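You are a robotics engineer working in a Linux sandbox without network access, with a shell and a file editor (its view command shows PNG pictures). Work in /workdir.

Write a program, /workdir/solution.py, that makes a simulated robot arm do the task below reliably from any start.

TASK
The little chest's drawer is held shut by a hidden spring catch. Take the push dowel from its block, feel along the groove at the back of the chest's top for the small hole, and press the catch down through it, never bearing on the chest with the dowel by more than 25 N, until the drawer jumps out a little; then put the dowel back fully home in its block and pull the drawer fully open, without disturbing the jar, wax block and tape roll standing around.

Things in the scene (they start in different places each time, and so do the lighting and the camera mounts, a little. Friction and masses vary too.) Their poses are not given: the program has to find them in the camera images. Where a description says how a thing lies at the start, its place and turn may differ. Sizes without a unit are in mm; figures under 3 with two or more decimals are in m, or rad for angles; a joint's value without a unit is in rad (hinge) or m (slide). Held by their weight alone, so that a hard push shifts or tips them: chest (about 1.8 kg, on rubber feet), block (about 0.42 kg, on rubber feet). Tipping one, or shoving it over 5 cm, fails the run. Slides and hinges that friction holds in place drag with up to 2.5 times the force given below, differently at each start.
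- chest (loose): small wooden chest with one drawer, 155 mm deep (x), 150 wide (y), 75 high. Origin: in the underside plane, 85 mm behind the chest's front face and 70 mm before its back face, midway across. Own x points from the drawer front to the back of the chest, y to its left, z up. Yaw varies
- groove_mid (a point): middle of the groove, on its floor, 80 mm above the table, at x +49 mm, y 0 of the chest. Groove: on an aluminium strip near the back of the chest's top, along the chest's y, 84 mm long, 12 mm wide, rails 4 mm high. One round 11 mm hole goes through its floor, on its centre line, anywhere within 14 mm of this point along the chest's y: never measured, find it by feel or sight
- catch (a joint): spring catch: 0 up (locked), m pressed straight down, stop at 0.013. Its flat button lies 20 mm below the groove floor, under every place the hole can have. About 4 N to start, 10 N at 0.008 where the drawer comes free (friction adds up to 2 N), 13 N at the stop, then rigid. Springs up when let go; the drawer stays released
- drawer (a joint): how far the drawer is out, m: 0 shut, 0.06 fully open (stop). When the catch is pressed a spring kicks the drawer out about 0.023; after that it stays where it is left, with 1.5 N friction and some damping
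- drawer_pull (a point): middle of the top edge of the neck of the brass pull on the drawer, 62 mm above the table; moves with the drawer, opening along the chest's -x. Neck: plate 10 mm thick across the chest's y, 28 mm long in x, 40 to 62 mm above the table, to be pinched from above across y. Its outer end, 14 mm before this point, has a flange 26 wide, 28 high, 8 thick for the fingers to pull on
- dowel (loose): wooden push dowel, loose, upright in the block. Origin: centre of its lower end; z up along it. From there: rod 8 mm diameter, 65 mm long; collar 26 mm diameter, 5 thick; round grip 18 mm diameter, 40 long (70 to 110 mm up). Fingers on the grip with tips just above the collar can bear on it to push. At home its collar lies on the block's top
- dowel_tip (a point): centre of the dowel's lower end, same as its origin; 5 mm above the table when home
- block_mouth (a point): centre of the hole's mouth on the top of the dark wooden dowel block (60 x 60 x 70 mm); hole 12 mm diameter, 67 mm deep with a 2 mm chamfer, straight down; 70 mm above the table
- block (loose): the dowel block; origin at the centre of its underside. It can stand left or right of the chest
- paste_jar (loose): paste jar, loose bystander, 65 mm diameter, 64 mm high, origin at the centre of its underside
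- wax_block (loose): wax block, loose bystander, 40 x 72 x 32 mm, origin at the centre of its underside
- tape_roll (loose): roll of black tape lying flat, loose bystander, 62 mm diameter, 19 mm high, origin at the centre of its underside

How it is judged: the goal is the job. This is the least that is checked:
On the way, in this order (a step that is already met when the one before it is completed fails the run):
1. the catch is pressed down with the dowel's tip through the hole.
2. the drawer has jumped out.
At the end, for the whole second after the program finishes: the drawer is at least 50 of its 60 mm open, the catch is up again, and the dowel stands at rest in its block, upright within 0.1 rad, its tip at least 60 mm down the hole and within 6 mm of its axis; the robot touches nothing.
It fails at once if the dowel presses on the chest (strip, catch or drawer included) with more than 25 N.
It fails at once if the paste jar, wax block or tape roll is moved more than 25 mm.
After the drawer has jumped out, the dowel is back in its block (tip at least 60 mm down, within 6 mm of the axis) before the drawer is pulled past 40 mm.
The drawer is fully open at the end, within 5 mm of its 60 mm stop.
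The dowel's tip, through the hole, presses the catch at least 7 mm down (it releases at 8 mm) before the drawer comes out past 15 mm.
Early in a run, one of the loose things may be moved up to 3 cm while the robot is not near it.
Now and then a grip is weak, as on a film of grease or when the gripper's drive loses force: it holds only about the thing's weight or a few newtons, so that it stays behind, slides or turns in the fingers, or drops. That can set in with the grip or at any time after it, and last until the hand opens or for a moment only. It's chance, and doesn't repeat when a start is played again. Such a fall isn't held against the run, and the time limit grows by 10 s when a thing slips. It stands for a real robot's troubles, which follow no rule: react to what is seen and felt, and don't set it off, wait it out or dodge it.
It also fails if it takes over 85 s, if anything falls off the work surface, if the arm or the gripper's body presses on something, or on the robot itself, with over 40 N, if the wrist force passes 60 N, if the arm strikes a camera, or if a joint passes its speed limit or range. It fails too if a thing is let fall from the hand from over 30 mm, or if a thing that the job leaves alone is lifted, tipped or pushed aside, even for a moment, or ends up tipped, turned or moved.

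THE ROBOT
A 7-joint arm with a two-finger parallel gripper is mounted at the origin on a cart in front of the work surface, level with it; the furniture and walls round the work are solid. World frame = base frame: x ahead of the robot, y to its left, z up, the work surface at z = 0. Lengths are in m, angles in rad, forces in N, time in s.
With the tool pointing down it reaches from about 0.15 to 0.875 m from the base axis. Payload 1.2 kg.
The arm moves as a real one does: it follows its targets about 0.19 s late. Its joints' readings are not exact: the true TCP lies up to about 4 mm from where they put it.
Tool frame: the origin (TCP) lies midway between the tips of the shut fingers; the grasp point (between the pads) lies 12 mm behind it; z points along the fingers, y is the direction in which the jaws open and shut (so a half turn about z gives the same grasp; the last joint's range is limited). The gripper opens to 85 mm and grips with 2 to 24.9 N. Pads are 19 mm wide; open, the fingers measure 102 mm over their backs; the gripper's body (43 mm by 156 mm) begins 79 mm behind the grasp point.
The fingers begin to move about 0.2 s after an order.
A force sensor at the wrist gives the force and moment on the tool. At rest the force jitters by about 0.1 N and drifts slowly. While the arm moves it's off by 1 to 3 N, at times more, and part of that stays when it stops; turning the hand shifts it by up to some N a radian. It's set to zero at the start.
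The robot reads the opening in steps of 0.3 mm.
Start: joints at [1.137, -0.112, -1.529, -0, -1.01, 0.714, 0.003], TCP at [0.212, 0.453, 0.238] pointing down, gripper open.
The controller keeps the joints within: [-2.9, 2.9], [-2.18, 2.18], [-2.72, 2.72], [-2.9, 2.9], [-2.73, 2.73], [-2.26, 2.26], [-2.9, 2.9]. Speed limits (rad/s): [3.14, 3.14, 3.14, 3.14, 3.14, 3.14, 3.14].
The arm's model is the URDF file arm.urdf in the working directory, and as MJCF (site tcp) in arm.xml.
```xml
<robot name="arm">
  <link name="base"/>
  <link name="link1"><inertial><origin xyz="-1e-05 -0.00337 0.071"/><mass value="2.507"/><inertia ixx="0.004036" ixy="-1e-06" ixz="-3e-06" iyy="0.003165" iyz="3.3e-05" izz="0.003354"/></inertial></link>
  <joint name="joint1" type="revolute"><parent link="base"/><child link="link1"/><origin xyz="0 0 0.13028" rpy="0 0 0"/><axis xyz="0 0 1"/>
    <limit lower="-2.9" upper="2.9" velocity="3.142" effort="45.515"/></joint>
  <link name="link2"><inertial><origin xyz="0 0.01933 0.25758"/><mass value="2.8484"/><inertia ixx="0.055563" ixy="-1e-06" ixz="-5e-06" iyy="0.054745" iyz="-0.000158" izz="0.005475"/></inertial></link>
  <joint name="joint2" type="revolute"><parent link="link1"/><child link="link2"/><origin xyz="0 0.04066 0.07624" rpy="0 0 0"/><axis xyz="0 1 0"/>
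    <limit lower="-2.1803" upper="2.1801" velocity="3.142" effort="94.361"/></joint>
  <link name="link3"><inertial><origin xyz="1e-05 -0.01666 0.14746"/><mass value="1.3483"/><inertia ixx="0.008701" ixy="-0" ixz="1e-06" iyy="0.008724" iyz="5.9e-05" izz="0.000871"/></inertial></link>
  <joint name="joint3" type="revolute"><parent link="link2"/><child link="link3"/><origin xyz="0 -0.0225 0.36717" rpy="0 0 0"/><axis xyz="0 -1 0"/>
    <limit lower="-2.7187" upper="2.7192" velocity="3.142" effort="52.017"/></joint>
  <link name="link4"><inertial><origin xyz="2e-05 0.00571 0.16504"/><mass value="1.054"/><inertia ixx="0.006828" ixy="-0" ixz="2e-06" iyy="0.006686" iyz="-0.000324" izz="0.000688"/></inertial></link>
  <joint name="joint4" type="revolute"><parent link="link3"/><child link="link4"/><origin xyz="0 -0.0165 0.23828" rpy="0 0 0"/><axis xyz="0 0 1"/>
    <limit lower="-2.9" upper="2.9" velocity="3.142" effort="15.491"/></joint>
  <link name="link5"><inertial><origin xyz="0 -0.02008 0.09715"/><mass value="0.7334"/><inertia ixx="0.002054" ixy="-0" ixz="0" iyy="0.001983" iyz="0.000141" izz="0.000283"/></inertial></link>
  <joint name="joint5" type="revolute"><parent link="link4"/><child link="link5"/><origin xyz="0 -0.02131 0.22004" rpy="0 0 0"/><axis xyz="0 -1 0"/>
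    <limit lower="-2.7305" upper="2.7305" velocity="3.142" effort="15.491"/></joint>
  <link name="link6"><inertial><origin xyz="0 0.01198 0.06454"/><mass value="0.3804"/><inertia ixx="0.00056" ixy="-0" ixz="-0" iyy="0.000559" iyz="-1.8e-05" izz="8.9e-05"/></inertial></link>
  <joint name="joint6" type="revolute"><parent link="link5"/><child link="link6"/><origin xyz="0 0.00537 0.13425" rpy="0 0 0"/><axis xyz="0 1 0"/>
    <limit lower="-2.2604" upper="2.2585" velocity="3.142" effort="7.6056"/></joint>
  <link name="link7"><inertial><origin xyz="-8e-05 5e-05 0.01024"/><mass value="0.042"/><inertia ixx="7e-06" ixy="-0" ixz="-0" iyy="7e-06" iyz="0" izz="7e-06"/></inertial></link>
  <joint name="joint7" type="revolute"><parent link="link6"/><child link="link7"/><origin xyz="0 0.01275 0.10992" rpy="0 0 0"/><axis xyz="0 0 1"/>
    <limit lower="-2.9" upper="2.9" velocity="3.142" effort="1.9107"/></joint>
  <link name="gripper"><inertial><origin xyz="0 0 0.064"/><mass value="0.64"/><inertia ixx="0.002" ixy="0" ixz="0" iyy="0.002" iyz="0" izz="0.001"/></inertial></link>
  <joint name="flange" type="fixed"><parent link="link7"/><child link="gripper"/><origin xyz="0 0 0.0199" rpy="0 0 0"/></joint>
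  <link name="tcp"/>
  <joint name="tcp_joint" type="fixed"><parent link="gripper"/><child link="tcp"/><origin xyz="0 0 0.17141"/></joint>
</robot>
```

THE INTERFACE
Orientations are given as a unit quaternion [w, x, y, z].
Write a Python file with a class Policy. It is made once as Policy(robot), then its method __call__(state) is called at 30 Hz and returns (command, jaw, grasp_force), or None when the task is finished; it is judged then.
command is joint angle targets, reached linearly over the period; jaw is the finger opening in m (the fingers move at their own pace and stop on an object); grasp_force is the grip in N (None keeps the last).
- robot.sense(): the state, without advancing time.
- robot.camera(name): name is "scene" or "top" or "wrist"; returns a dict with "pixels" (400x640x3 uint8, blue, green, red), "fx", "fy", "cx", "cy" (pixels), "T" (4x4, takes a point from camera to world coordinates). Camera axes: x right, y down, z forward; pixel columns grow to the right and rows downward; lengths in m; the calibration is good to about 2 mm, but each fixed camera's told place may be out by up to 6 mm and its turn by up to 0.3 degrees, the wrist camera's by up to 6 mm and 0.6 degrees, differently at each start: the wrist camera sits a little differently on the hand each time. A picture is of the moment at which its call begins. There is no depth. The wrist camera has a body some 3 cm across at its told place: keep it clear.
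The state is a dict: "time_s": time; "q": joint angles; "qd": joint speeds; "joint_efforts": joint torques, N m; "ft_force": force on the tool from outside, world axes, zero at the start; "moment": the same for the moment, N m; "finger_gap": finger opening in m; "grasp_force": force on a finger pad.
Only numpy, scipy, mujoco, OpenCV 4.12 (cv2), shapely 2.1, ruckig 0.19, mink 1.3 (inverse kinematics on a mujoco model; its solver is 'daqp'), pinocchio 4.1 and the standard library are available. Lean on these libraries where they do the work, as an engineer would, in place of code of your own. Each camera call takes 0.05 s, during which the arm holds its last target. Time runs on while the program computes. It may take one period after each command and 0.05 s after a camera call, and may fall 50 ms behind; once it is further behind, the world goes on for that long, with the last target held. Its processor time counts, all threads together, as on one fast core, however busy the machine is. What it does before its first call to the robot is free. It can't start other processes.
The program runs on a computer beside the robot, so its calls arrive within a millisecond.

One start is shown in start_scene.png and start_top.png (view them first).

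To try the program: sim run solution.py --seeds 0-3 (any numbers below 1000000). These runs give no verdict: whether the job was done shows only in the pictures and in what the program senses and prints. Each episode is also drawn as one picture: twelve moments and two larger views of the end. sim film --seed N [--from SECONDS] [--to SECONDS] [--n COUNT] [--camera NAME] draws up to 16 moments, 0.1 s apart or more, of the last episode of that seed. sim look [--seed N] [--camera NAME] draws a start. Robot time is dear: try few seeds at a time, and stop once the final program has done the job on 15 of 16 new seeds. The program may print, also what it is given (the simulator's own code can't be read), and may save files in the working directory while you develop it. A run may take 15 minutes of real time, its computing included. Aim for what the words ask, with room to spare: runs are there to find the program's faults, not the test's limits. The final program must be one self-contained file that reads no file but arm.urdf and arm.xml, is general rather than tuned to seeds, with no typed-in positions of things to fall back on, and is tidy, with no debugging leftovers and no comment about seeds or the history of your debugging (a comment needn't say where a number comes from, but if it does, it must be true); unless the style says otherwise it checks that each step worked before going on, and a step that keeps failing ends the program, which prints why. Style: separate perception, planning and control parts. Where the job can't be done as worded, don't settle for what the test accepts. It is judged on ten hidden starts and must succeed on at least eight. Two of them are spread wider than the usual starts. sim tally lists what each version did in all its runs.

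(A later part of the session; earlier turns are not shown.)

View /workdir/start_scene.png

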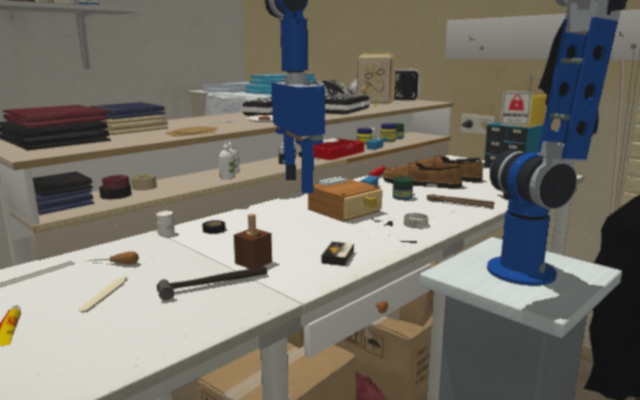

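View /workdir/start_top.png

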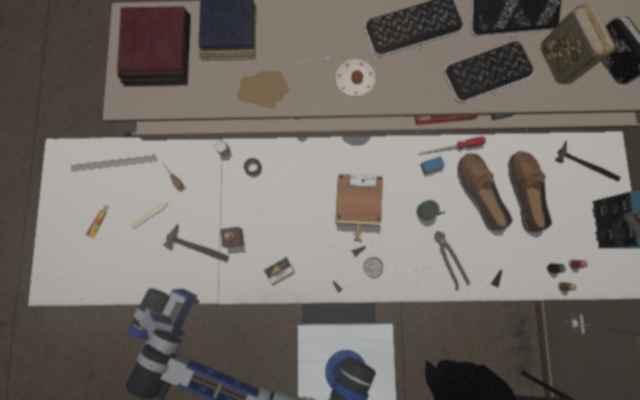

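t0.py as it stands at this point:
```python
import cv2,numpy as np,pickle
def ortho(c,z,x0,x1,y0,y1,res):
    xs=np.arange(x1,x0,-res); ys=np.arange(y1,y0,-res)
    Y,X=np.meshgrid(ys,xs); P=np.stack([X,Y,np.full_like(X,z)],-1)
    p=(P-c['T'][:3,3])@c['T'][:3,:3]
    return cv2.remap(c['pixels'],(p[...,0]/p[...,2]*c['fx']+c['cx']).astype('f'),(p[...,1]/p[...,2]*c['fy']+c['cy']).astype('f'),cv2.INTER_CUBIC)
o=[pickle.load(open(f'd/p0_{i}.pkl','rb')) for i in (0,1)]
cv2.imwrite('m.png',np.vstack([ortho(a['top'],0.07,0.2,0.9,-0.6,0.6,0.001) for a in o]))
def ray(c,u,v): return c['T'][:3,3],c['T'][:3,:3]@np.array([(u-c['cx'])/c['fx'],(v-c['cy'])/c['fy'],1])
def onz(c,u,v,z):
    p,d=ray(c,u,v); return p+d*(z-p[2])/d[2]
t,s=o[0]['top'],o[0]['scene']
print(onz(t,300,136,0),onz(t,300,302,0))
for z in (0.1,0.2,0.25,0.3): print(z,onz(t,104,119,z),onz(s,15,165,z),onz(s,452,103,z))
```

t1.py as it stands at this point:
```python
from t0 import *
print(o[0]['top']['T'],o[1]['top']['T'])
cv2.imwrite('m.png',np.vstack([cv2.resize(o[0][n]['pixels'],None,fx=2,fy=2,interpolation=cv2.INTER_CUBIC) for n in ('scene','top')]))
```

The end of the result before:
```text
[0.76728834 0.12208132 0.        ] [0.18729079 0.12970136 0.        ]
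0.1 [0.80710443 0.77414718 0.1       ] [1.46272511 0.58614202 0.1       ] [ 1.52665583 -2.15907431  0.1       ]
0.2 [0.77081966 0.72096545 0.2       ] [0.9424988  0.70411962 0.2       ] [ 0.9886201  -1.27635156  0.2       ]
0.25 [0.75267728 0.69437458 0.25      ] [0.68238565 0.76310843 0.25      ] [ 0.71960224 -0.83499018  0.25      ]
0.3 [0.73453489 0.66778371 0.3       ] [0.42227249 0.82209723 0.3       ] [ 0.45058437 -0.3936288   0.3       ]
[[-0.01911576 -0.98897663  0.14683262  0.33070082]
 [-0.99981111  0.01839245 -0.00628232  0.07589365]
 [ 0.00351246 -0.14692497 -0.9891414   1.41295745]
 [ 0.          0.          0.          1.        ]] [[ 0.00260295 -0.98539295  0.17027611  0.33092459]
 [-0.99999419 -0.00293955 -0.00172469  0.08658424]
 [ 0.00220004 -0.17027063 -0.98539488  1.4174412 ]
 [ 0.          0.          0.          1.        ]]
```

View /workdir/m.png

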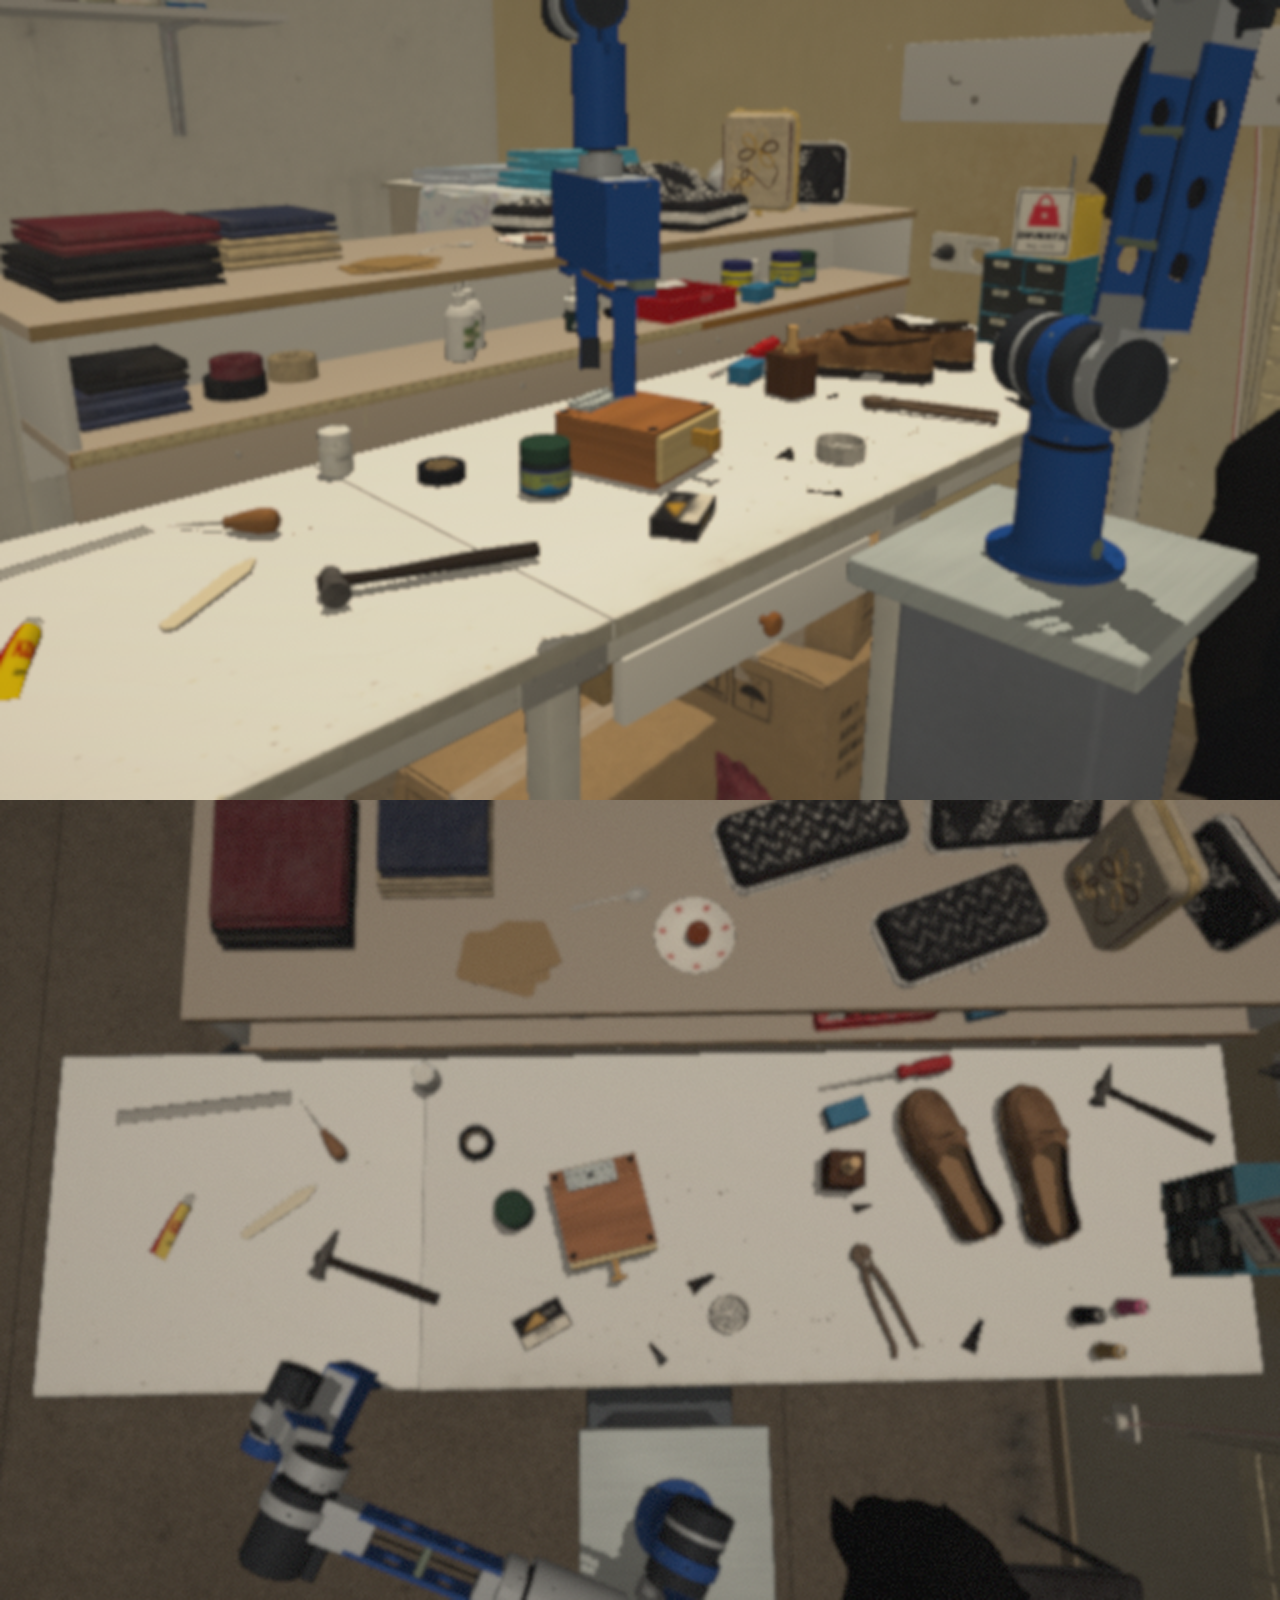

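```bash
cd /workdir; cat > t1.py <<'E'
from t0 import *
def tri(*rs):
    A=sum(np.eye(3)-np.outer(d,d)/(d@d) for p,d in rs); b=sum((np.eye(3)-np.outer(d,d)/(d@d))@p for p,d in rs)
    x=np.linalg.solve(A,b); return x,[np.linalg.norm(np.cross(x-p,d))/np.linalg.norm(d) for p,d in rs]
print('shelf',tri(ray(t,90.5,108.5),ray(s,13.5,162)))
print('low shelf',tri(ray(t,124,123),ray(s,36,229)))
print('bench',onz(t,300,126,0),onz(t,300,296,0))
print('dowel top',tri(ray(t,426,182),ray(s,396.5,163)))
E
python3 t1.py | tail -4
```

```text
shelf (array([0.79023175, 0.74189168, 0.23700721]), [np.float64(0.0016752955571447646), np.float64(0.001675295557144939)])
low shelf (array([0.79948119, 0.71687923, 0.07863715]), [np.float64(1.30042284735813e-05), np.float64(1.3004228473789177e-05)])
bench [ 8.04530195e-01  1.21592033e-01 -2.22044605e-16] [0.20707393 0.12944144 0.        ]
dowel top (array([ 0.57159567, -0.28924132,  0.109651  ]), [np.float64(0.0006700509285022666), np.float64(0.0006700509285022723)])
```

```bash
cd /workdir; cat > t1.py <<'E'
import cv2,numpy as np
pts={1:dict(ch=(300,208),bl=(415,188),sh=(470,160),tb=(380,210),ham=(195,240),awl=(167,173)),2:dict(ch=(340,182),bl=(390,234),sh=(462,160),tb=(420,190)),3:dict(ch=(330,174),bl=(404,228),sh=(465,160),tb=(380,190)),4:dict(ch=(303,200),bl=(384,203),sh=(465,165),tb=(350,200)),5:dict(ch=(340,186),bl=(292,213),sh=(465,165),tb=(390,190)),6:dict(ch=(357,190),bl=(264,199),sh=(465,165),tb=(310,200))}
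for i,p in pts.items():
    im=cv2.imread(f'pics/look_{i}.png').astype(float)
    w=im[p['tb'][1]-2:p['tb'][1]+3,p['tb'][0]-2:p['tb'][0]+3].mean((0,1))
    print(i,w.round(),{k:(im[v-1:v+2,u-1:u+2].mean((0,1))/w).round(2).tolist() for k,(u,v) in p.items()})
E
python3 t1.py; python3 -c "
import mink,inspect,ruckig;print(inspect.signature(mink.solve_ik));print([x for x in dir(mink) if x[0].isupper()]);print(dir(ruckig))"
```

```text
1 [156. 170. 180.] {'ch': [0.34, 0.46, 0.67], 'bl': [0.18, 0.22, 0.31], 'sh': [0.34, 0.44, 0.57], 'tb': [1.0, 1.0, 1.0], 'ham': [0.2, 0.22, 0.24], 'awl': [0.34, 0.45, 0.6]}
2 [166. 176. 182.] {'ch': [0.36, 0.49, 0.68], 'bl': [0.21, 0.27, 0.39], 'sh': [0.32, 0.43, 0.56], 'tb': [1.0, 1.0, 1.0]}
3 [168. 173. 178.] {'ch': [0.35, 0.49, 0.67], 'bl': [0.23, 0.28, 0.41], 'sh': [0.32, 0.42, 0.55], 'tb': [1.0, 1.0, 1.0]}
4 [180. 178. 176.] {'ch': [0.41, 0.6, 0.88], 'bl': [0.25, 0.33, 0.51], 'sh': [0.34, 0.48, 0.66], 'tb': [1.0, 1.0, 1.0]}
5 [179. 174. 173.] {'ch': [0.35, 0.54, 0.81], 'bl': [0.22, 0.31, 0.48], 'sh': [0.34, 0.5, 0.69], 'tb': [1.0, 1.0, 1.0]}
6 [156. 154. 156.] {'ch': [0.51, 0.68, 0.91], 'bl': [0.39, 0.43, 0.53], 'sh': [0.43, 0.54, 0.7], 'tb': [1.0, 1.0, 1.0]}
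(configuration: mink.configuration.Configuration, tasks: Sequence[mink.tasks.task.BaseTask], dt: float, solver: str, damping: float = 1e-12, safety_break: bool = False, limits: Optional[Sequence[mink.limits.limit.Limit]] = None, constraints: Optional[Sequence[mink.tasks.task.Task]] = None, **kwargs) -> numpy.ndarray
['AxisAlignTask', 'CollisionAvoidanceLimit', 'ComTask', 'Configuration', 'ConfigurationLimit', 'Constraint', 'DampingTask', 'DofFreezingTask', 'EqualityConstraintTask', 'FRAME_TO_ENUM', 'FRAME_TO_JAC_FUNC', 'FRAME_TO_POS_ATTR', 'FRAME_TO_XMAT_ATTR', 'FrameTask', 'FreeJointVelocityLimit', 'IntegrationTimestepNotSet', 'InvalidConstraint', 'InvalidDamping', 'InvalidFrame', 'InvalidGain', 'InvalidKeyframe', 'InvalidMocapBody', 'InvalidTarget', 'KineticEnergyRegularizationTask', 'Limit', 'LimitDefinitionError', 'LookAtTask', 'MatrixLieGroup', 'MinkError', 'NoSolutionFound', 'NotWithinConfigurationLimits', 'Objective', 'PostureTask', 'RelativeFrameTask', 'SE3', 'SO3', 'SUPPORTED_FRAMES', 'TargetNotSet', 'Task', 'TaskDefinitionError', 'UnsupportedFrame', 'VelocityLimit']
['Bound', 'BrakeProfile', 'Continuous', 'ControlInterface', 'Discrete', 'DurationDiscretization', 'Error', 'ErrorExecutionTimeCalculation', 'ErrorInvalidInput', 'ErrorPositionalLimits', 'ErrorSynchronizationCalculation', 'Finished', 'InputParameter', 'No', 'OutputParameter', 'Phase', 'Position', 'Profile', 'Result', 'Ruckig', 'RuckigError', 'Synchronization', 'Time', 'TimeIfNecessary', 'Trajectory', 'Velocity', 'Working', '__doc__', '__file__', '__loader__', '__name__', '__package__', '__spec__', '__version__']
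```

```bash
cd /workdir; cat > base.py <<'E'
import numpy as np, cv2, mujoco, mink, ruckig, pickle, time
from scipy.spatial.transform import Rotation
np.set_printoptions(precision=4,suppress=True,linewidth=200)
cv2.setNumThreads(1)
DT=1/30
def tool_rotation(yaw,pitch=0.0):
    return Rotation.from_euler('ZYX',[yaw,0,0]).as_matrix()@np.diag([-1.,1,-1])@Rotation.from_euler('y',pitch).as_matrix()
def ortho(c,z,x0,x1,y0,y1,res):
    xs=np.arange(x0,x1,res); ys=np.arange(y0,y1,res)
    X,Y=np.meshgrid(xs,ys); P=np.stack([X,Y,np.full_like(X,z)],-1)
    p=(P-c['T'][:3,3])@c['T'][:3,:3]
    return cv2.remap(c['pixels'],(p[...,0]/p[...,2]*c['fx']+c['cx']).astype('f'),(p[...,1]/p[...,2]*c['fy']+c['cy']).astype('f'),cv2.INTER_LINEAR)
def coarse(c):
    res=0.003; x0,y0=0.2,-0.56
    im=ortho(c,0.072,x0,0.80,y0,0.56,res).astype('f')
    im/=np.median(im.reshape(-1,3),0)
    red=np.clip((im[...,2]-im[...,0])/(im.sum(2)+.05)/0.12,0,1)
    def best(F,fn,half,yaws):
        g=np.arange(-half,half+1)*res; X,Y=np.meshgrid(g,g); out=[]
        for a in yaws:
            t=fn(X*np.cos(a)+Y*np.sin(a),-X*np.sin(a)+Y*np.cos(a)).astype('f')
            _,s,_,l=cv2.minMaxLoc(cv2.matchTemplate(F,cv2.GaussianBlur(t,(0,0),1),cv2.TM_CCOEFF_NORMED))
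            out.append((s,x0+(l[0]+half)*res,y0+(l[1]+half)*res,a))
        return np.array(max(out))
    ch=best(red,lambda x,y:((abs(x)<.0775)&(abs(y)<.075))&~((x>.035)&(abs(y)<.042)),30,np.radians(np.arange(-45,46,3)))
    dark=np.clip((0.75-im[...,2])/0.25,0,1)*red
    bl=best(dark,lambda x,y:((abs(x)<.032)&(abs(y)<.032))&(np.hypot(x,y)>.01),16,np.radians(np.arange(-45,45,15)))
    return ch,bl
class Base:
    def __init__(s,robot):
        s.r=robot
        s.m=mujoco.MjModel.from_xml_path('arm.xml'); s.d=mujoco.MjData(s.m)
        s.cfg=mink.Configuration(s.m)
        s.task=mink.FrameTask('tcp','site',1.0,0.3,lm_damping=1e-3)
        s.post=mink.PostureTask(s.m,[0,0,0,.003,0,.003,0])
        s.post.set_target(np.array([0,0,0,0,0,0.7,0]))
        s.lim=[mink.ConfigurationLimit(s.m)]
        s.g=None; s.jaw=0.085; s.f=20; s.log=[]; s.pics=[]
    def fk(s,q):
        s.d.qpos[:]=q; mujoco.mj_kinematics(s.m,s.d)
        T=np.eye(4); T[:3,:3]=s.d.site_xmat[0].reshape(3,3); T[:3,3]=s.d.site_xpos[0]; return T
    def ik(s,p):
        s.task.set_target(mink.SE3.from_rotation_and_translation(mink.SO3.from_matrix(tool_rotation(p[3],p[4])),p[:3]))
        for _ in range(2):
            s.cfg.integrate_inplace(mink.solve_ik(s.cfg,[s.task,s.post],1.0,'daqp',1e-8,limits=s.lim),1.0)
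        s.p=np.array(p); return s.cfg.q.copy()
    def __call__(s,st):
        s.st=st
        if s.g is None:
            s.cfg.update(st['q']); T=s.fk(st['q']); s.p=np.r_[T[:3,3],np.arctan2(-T[1,0],-T[0,0]),0]; s.g=s.run()
        s.T=s.fk(st['q'])
        p=next(s.g,None)
        if p is None:
            pickle.dump((s.log,s.pics),open('d/r_%s.pkl'%s.tag,'wb')); return None
        q=s.ik(p)
        s.log.append(dict(st,p=s.p,T=s.T,qc=q))
        return q,s.jaw,s.f
    def move(s,p,v=0.4,a=1.0):
        i=ruckig.InputParameter(5); i.current_position=list(s.p); i.target_position=list(p)
        i.max_velocity=[v]*3+[1.8,1]; i.max_acceleration=[a]*3+[5,3]; i.max_jerk=[8*a]*3+[40,20]
        i.synchronization=ruckig.Synchronization.Phase
        t=ruckig.Trajectory(5); ruckig.Ruckig(5).calculate(i,t)
        for k in range(1,int(t.duration/DT)+2): yield np.array(t.at_time(min(k*DT,t.duration))[0])
    def wait(s,t):
        for _ in range(int(t/DT)): yield s.p
    def snap(s,name,cam='wrist'):
        c=s.r.camera(cam); c.update(name=name,tool=s.T,t=s.st['time_s'],gap=s.st['finger_gap']); s.pics.append(c); return c
E
cat base.py - > probe1.py <<'E'
class Policy(Base):
    def run(s):
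        c=s.snap('top','top'); s.tag='%d'%(c['T'][0,3]*1e6)
        s.snap('start')
        t=time.process_time(); ch,bl=coarse(c); print(s.tag,ch,bl,time.process_time()-t,s.p)
        for nm,o,z,yw in (('bl',bl,0.20,0),('bl',bl,0.135,0),('bl',bl,0.135,1.3),('bl',bl,0.135,2.6)):
            yield from s.move([o[1],o[2],z,np.arctan2(o[2],o[1])+yw,0]); yield from s.wait(.6); s.snap(nm)
            print(s.st['q'],s.T[:3,3]-s.p[:3],s.st['ft_force'])
        yield from s.move(s.p+[0,0,.05,0,0])
        u=np.array([np.cos(ch[3]),np.sin(ch[3])])
        for dx,z,yw in ((.056,.2,2.6),(.056,.12,2.6),(0,.22,1.3),(-0.05,.22,0),(-.1,.12,0)):
            xy=ch[1:3]+u*dx
            yield from s.move([*xy,z,np.arctan2(xy[1],xy[0])+yw,0]); yield from s.wait(.6); s.snap('ch')
            print(s.st['q'],s.T[:3,3]-s.p[:3],s.st['ft_force'])
        s.snap('top','top');s.snap('scene','scene')
E
python3 -c "
from base import *
for i in (0,1): print(coarse(pickle.load(open(f'd/p0_{i}.pkl','rb'))['top']))
"; sim run probe1.py --seeds 0-1
```

```text
(array([0.9107, 0.509 , 0.121 , 0.2618]), array([ 1.    ,  0.479 , -0.38  , -0.7854]))
(array([ 0.8921,  0.647 , -0.083 , -0.2618]), array([ 1.    ,  0.659 , -0.338 ,  0.2618]))
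seed 0: ran (18.72 s)
  peaks (forces smoothed over 0.04 s; joint_speed as a share of its limit): {'wrist_N': 1.55, 'joint_speed': 0.57}
  printed:
    330924 [ 0.891   0.647  -0.083  -0.2618] [ 1.      0.665  -0.335  -0.7854] 0.03997700100000001 [0.21   0.4522 0.2362 1.1338 0.    ]
    [-0.4653  0.6083 -0.7508 -0.0001 -1.0826  0.6998  0.0031] [-0.0004 -0.0004  0.0002] [ 0.6921 -1.316  -0.2495]
    [-0.4638  0.5774 -0.9387  0.     -0.9249  0.6996  0.0021] [0.0005 0.0004 0.0004] [ 0.5916 -0.8574 -0.2729]
    [-0.4646  0.5774 -0.9391  0.     -0.9249  0.7    -1.299 ] [0.     0.     0.0002] [ 0.2121 -0.0061 -0.3039]
    [-0.4646  0.5774 -0.9391  0.     -0.9249  0.7    -2.598 ] [0.     0.     0.0002] [-0.7852 -0.123  -0.075 ]
    [-0.1366  0.4771 -0.9377  0.0001 -1.0268  0.6999 -2.5981] [-0.     -0.0004 -0.    ] [-0.8859 -0.5085  0.0734]
    [-0.1365  0.4601 -1.1352 -0.     -0.8457  0.7    -2.5978] [ 0.0001 -0.0004  0.0005] [-1.0152 -0.4211 -0.2789]
    [-0.1245  0.3117 -1.111  -0.     -1.0194  0.6998 -1.2966] [ 0.      0.0005 -0.0004] [-0.3143  0.0413 -0.0401]
    [-0.114   0.1679 -1.2814 -0.     -0.9921  0.698   0.0026] [ 0.0007 -0.0001  0.0002] [ 0.8494 -0.7263 -0.1892]
    [-0.1016  0.0306 -1.6483 -0.0002 -0.7623  0.6988  0.0027] [ 0.0004 -0.0007  0.0002] [ 0.6516 -0.8837 -0.0052]
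seed 1: ran (19.22 s)
  peaks (forces smoothed over 0.04 s; joint_speed as a share of its limit): {'wrist_N': 1.55, 'joint_speed': 0.56}
  printed:
    330700 [0.9106 0.509  0.121  0.2618] [ 1.      0.662  -0.317  -0.5236] 0.039702830999999994 [0.21   0.4522 0.2362 1.1338 0.    ]
    [-0.4451  0.568  -0.8094 -0.     -1.0643  0.6998  0.0031] [-0.0004 -0.0003  0.0002] [-1.0239  0.4437  0.0274]
    [-0.4439  0.5422 -0.9889 -0.     -0.91    0.6997  0.0021] [0.0004 0.0003 0.0004] [-1.0833  0.3557 -0.1249]
    [-0.4445  0.5422 -0.9893 -0.     -0.9099  0.7    -1.299 ] [ 0.     -0.      0.0002] [-0.5223  0.0615 -0.1167]
    [-0.4446  0.5422 -0.9893 -0.     -0.9099  0.7001 -2.598 ] [-0.     -0.      0.0002] [0.5828 0.4889 0.2664]
    [ 0.2383  0.0968 -1.4042  0.0001 -0.9405  0.6999 -2.5974] [ 0.0001 -0.0002  0.    ] [ 0.5763  0.8986 -0.0358]
    [ 0.2388  0.1004 -1.5747 -0.0001 -0.766   0.7    -2.5974] [0.0001 0.     0.0002] [0.1813 1.0294 0.5475]
    [ 0.2364 -0.051  -1.5117 -0.0001 -0.9815  0.6999 -1.296 ] [-0.0001 -0.     -0.0004] [ 0.0724  0.4753 -0.2029]
    [ 0.2336 -0.1865 -1.6331 -0.0001 -0.9945  0.697   0.0033] [0.0011 0.0002 0.0002] [-0.4827  0.2277  0.252 ]
    [ 0.2303 -0.3347 -1.9694 -0.0001 -0.8066  0.6988  0.0036] [0.0005 0.0001 0.0002] [-0.6115  0.1413 -0.0448]
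seed 0 drawn, picture: /workdir/pics/film_4_0.png
seed 1 drawn, picture: /workdir/pics/film_4_1.png
2 run
```

```bash
cd /workdir; cat > mont.py <<'E'
import pickle,sys,cv2,numpy as np
def mont(ims,n=2,fn='m.png'):
    ims=list(ims)
    while len(ims)%n: ims.append(ims[0]*0)
    cv2.imwrite(fn,np.vstack([np.hstack(ims[i:i+n]) for i in range(0,len(ims),n)]))
if __name__=='__main__':
    log,pics=pickle.load(open(sys.argv[1],'rb'))[:2]
    idx=[int(a) for a in sys.argv[2:]] or range(len(pics))
    ims=[]
    for i in idx:
        im=pics[i]['pixels'].copy(); cv2.putText(im,f"{i} {pics[i]['name']} {pics[i]['t']:.1f}",(5,15),0,.5,(0,0,255)); ims.append(im)
    mont(ims,2 if len(ims)<9 else 3)
E
python3 mont.py d/r_330924.pkl 6 7 8 9 10 11 12 3
```

View /workdir/m.png

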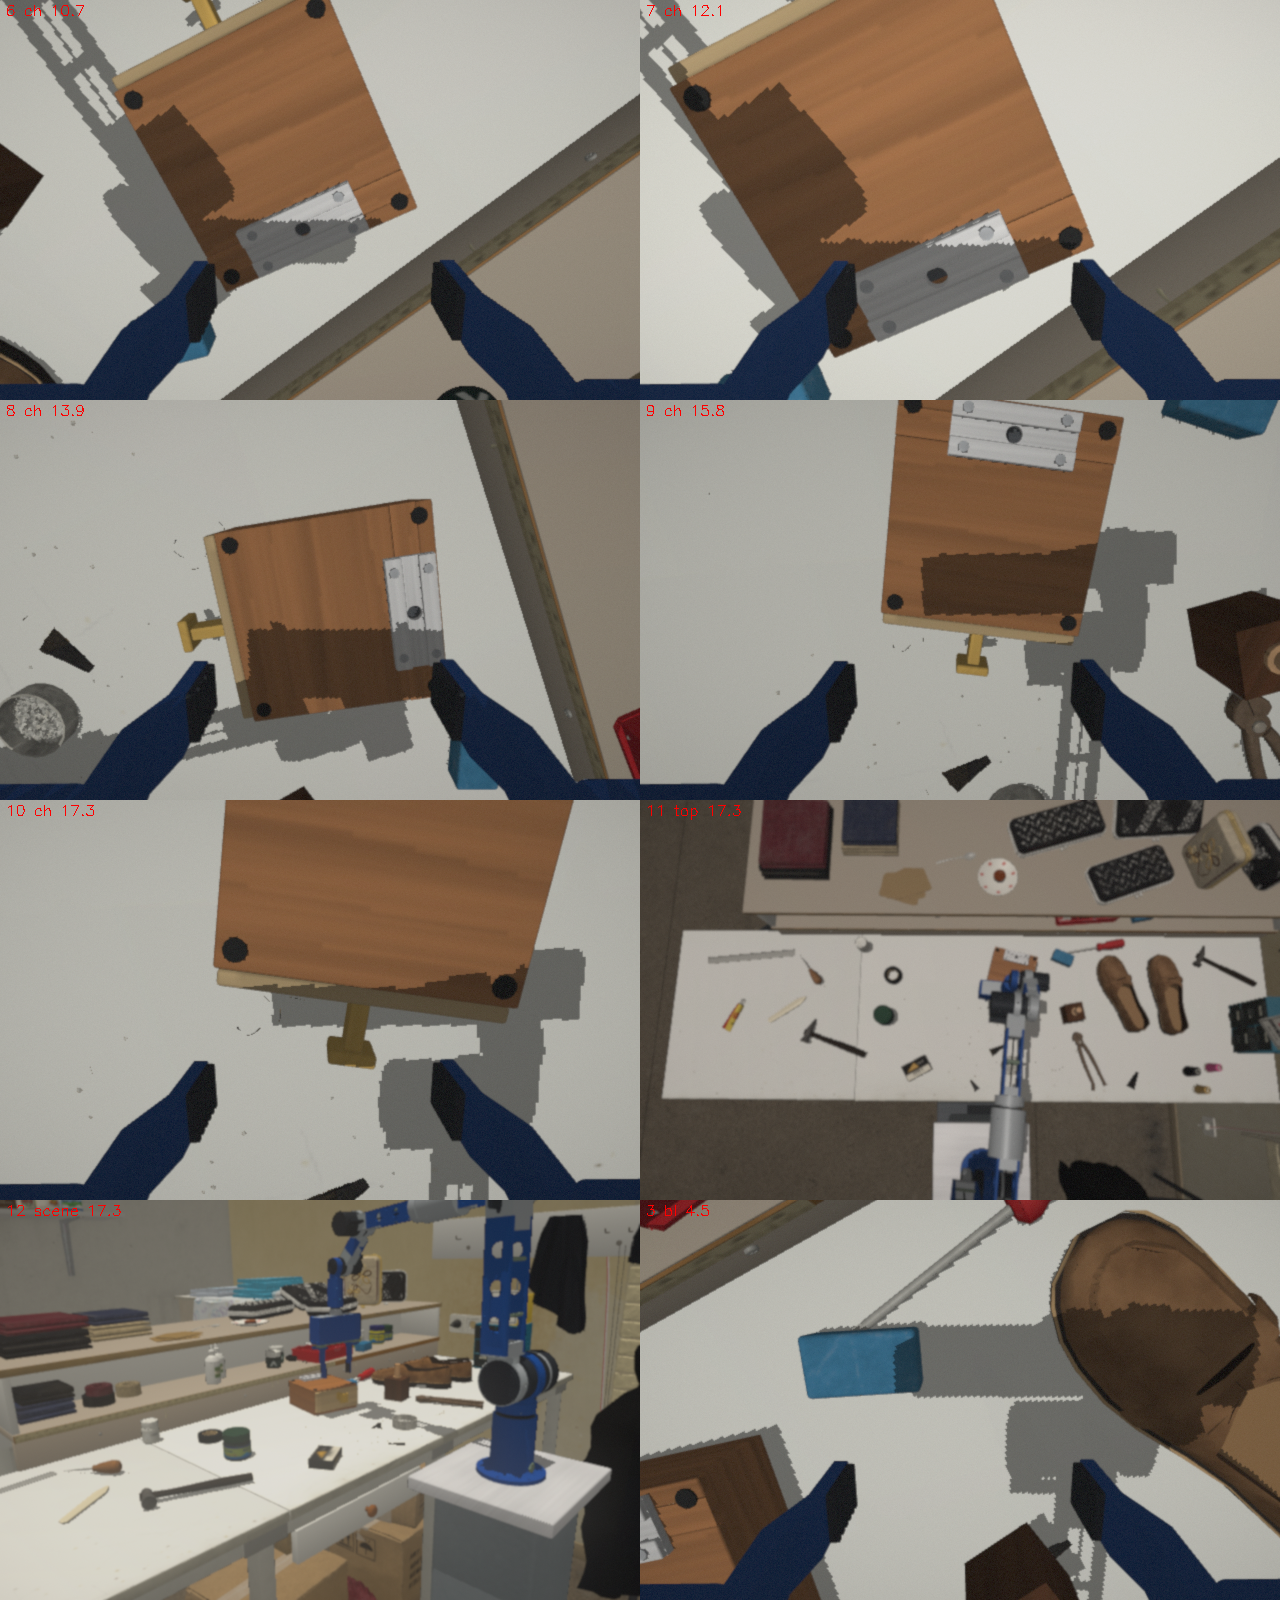

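```bash
cd /workdir; python3 - <<'E'
s=open('base.py').read()
s=s.replace("_,s,_,l=cv2.minMaxLoc(cv2.matchTemplate(F,cv2.GaussianBlur(t,(0,0),1),cv2.TM_CCOEFF_NORMED))","t=cv2.GaussianBlur(t,(0,0),1); t=t/t.sum()-(1-t)/(1-t).sum()\n            _,s,_,l=cv2.minMaxLoc(cv2.matchTemplate(F,t,cv2.TM_CCORR))")
open('base.py','w').write(s)
E
python3 -c "
from base import *
for i in (0,1): print(coarse(pickle.load(open(f'd/p0_{i}.pkl','rb'))['top']))
c=pickle.load(open(f'd/p0_1.pkl','rb'))['top']
for i in range(1,7):
    c['pixels']=cv2.imread(f'pics/look_{i}.png'); print(coarse(c))
"
cat base.py - > probe1.py <<'E'
class Policy(Base):
    def run(s):
        c=s.snap('top','top'); s.tag='%d'%(c['T'][0,3]*1e6)
        s.snap('start')
        ch,bl=coarse(c); print(s.tag,ch,bl)
        for nm,o,z,yw in (('bl',bl,0.20,0),('bl',bl,0.135,0),('bl',bl,0.135,1.3),('bl',bl,0.135,2.6),('bl',bl,0.18,2.6)):
            yield from s.move([o[1],o[2],z,np.arctan2(o[2],o[1])+yw,0]); yield from s.wait(.6); s.snap(nm)
        for j in (0.05,0.018,0):
            s.jaw=j; yield from s.wait(1.0); s.snap('jaw')
E
sim run probe1.py --seeds 0,5
```

```text
(array([0.7795, 0.512 , 0.121 , 0.2618]), array([ 0.6701,  0.569 , -0.284 ,  0.    ]))
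(array([ 0.753 ,  0.647 , -0.083 , -0.2618]), array([ 0.6534,  0.518 , -0.302 ,  0.    ]))
(array([0.7759, 0.545 , 0.139 , 0.2618]), array([ 0.6752,  0.611 , -0.269 ,  0.    ]))
(array([ 0.7324,  0.638 ,  0.004 , -0.1571]), array([ 0.7065,  0.455 , -0.176 , -0.2618]))
(array([0.7541, 0.671 , 0.04  , 0.0524]), array([ 0.6721,  0.479 , -0.227 , -0.2618]))
(array([ 0.7497,  0.575 ,  0.13  , -0.1571]), array([ 0.6348,  0.56  , -0.158 , -0.2618]))
(array([ 0.7077,  0.629 ,  0.007 , -0.0524]), array([ 0.6493,  0.536 ,  0.178 , -0.2618]))
(array([ 0.7508,  0.611 , -0.05  , -0.1047]), array([0.4246, 0.584 , 0.274 , 0.    ]))
seed 0: ran (13.97 s)
  peaks (forces smoothed over 0.04 s; joint_speed as a share of its limit): {'wrist_N': 1.21, 'joint_speed': 0.56}
  printed:
    330924 [ 0.7526  0.647  -0.083  -0.2618] [ 0.6541  0.518  -0.302   0.    ]
seed 5: ran (12.87 s)
  peaks (forces smoothed over 0.04 s; joint_speed as a share of its limit): {'wrist_N': 1.52, 'joint_speed': 0.56}
  printed:
    307310 [ 0.674   0.623  -0.014  -0.0524] [ 0.6571  0.53    0.166  -0.2618]
seed 0 drawn, picture: /workdir/pics/film_6_0.png
seed 5 drawn, picture: /workdir/pics/film_6_5.png
2 run
```

```bash
cd /workdir; python3 - <<'E'
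from mont import *
a=pickle.load(open('d/r_330924.pkl','rb'))[1]; b=pickle.load(open('d/r_307310.pkl','rb'))[1]
mont([x[i]['pixels'] for i in (2,3,5,6,8) for x in (a,b)])
E
```

View /workdir/m.png

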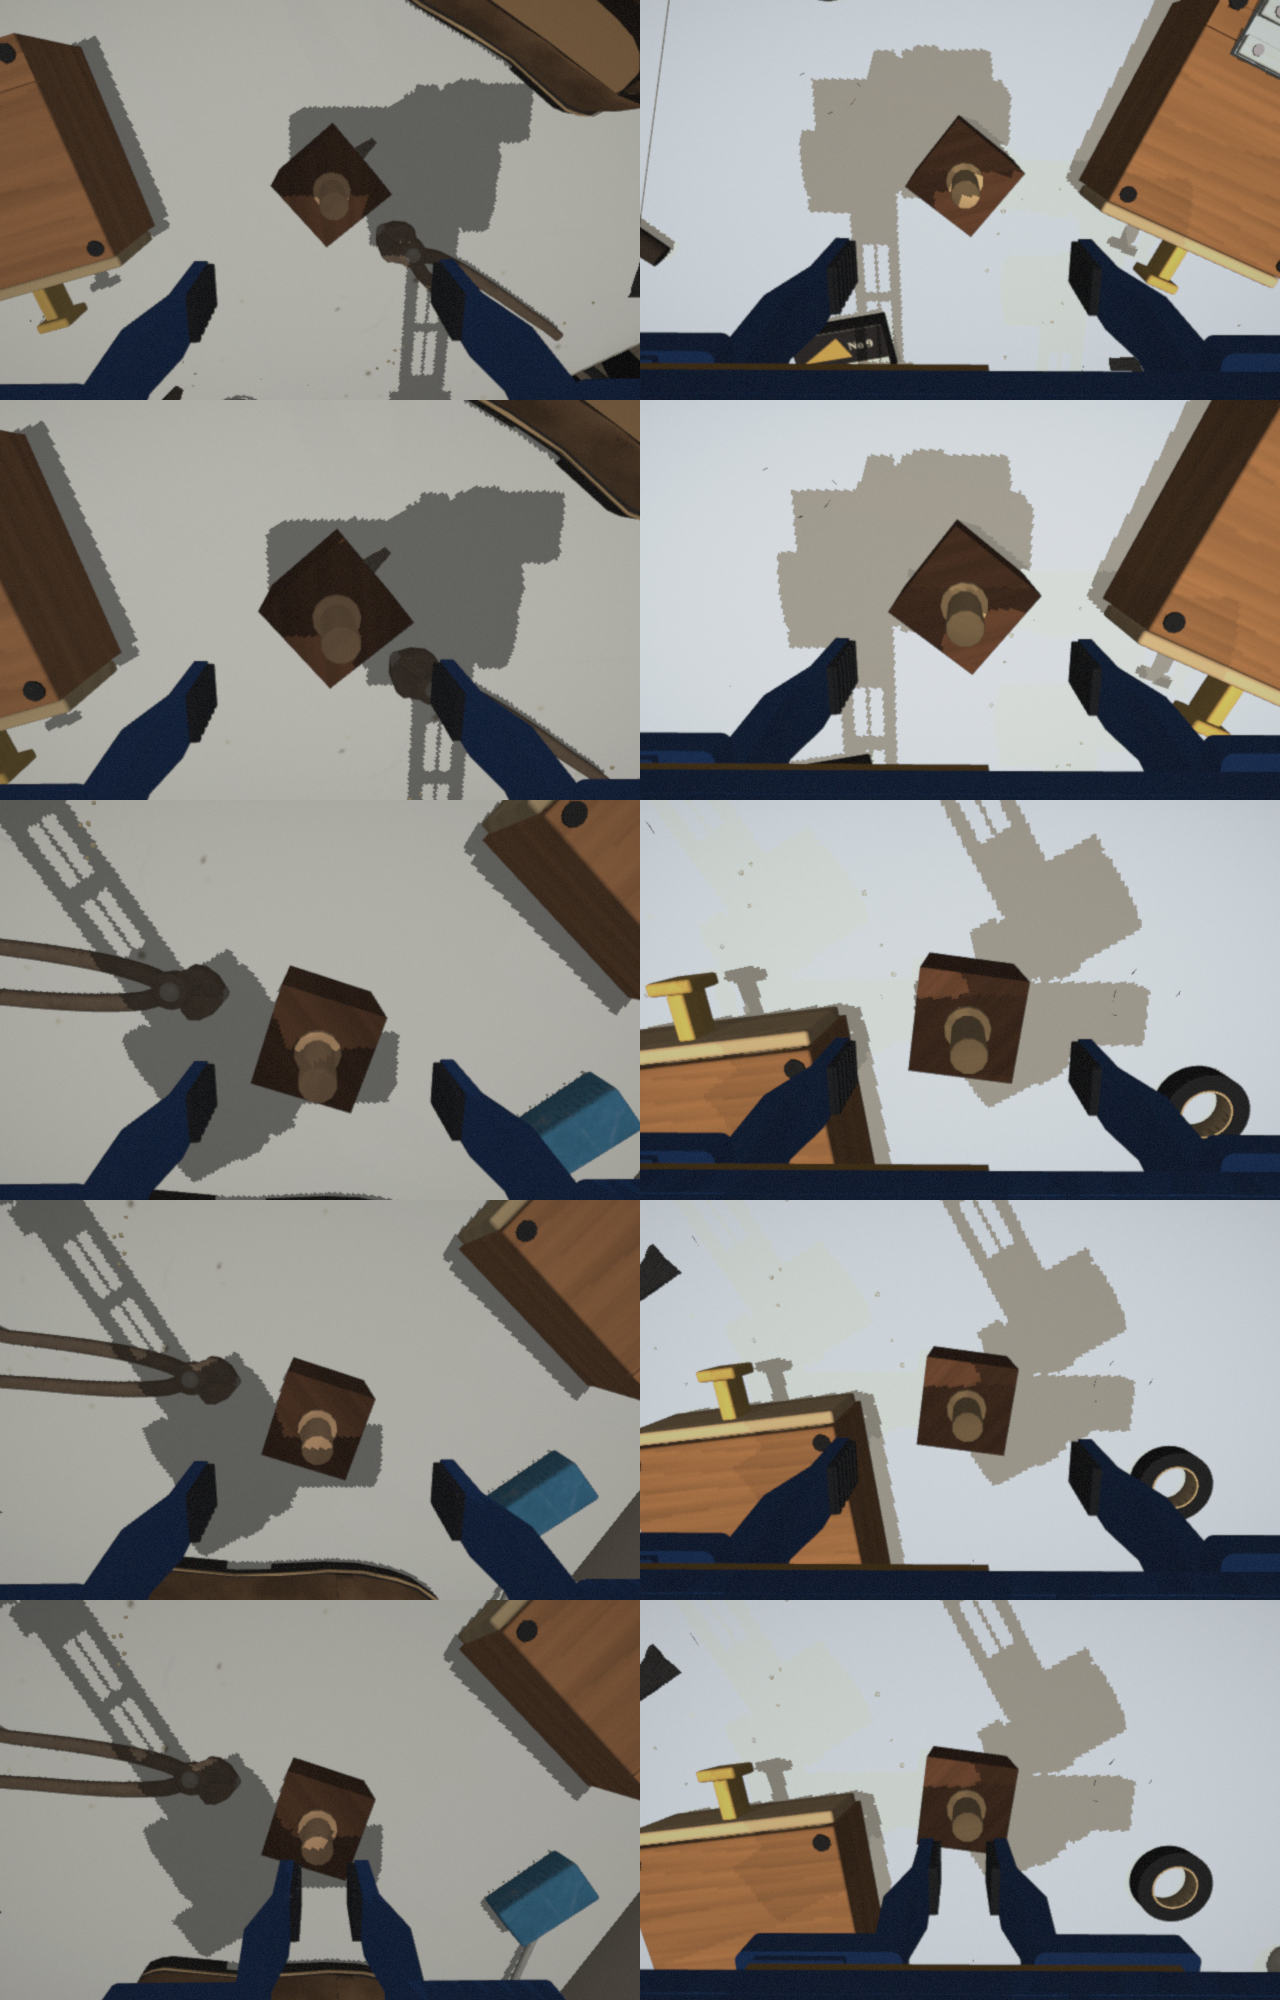

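```bash
cd /workdir; cat > t2.py <<'E'
from base import *
from mont import mont
from scipy.optimize import least_squares
log,pics=pickle.load(open('d/r_330700.pkl','rb'))
ch,bl=coarse(pics[0])
P=[p for p in pics if p['name']=='ch']
out=[]
for p in P[:4]:
    print((np.linalg.inv(p['tool'])@p['T'])[:3].ravel())
    im=ortho(p,0.075,ch[1]-.13,ch[1]+.13,ch[2]-.13,ch[2]+.13,0.0005)
    f=im.astype('f'); red=(f[...,2]-f[...,0])/(f[...,2]+f[...,0]+10)
    out+=[im,cv2.cvtColor(np.clip(red*400+50,0,255).astype('u1'),cv2.COLOR_GRAY2BGR)]
mont(out,4)
E
python3 t2.py
```

View /workdir/m.png

```text
[-0.0001  0.9693  0.2459 -0.0665 -1.     -0.0001 -0.      0.0005 -0.     -0.2459  0.9693 -0.1515]
[-0.0001  0.9693  0.2459 -0.0665 -1.     -0.0001 -0.      0.0005 -0.     -0.2459  0.9693 -0.1515]
[-0.0001  0.9693  0.2459 -0.0665 -1.     -0.0001 -0.      0.0005 -0.     -0.2459  0.9693 -0.1515]
[-0.0001  0.9693  0.2459 -0.0665 -1.     -0.0001 -0.      0.0005 -0.     -0.2459  0.9693 -0.1515]
```

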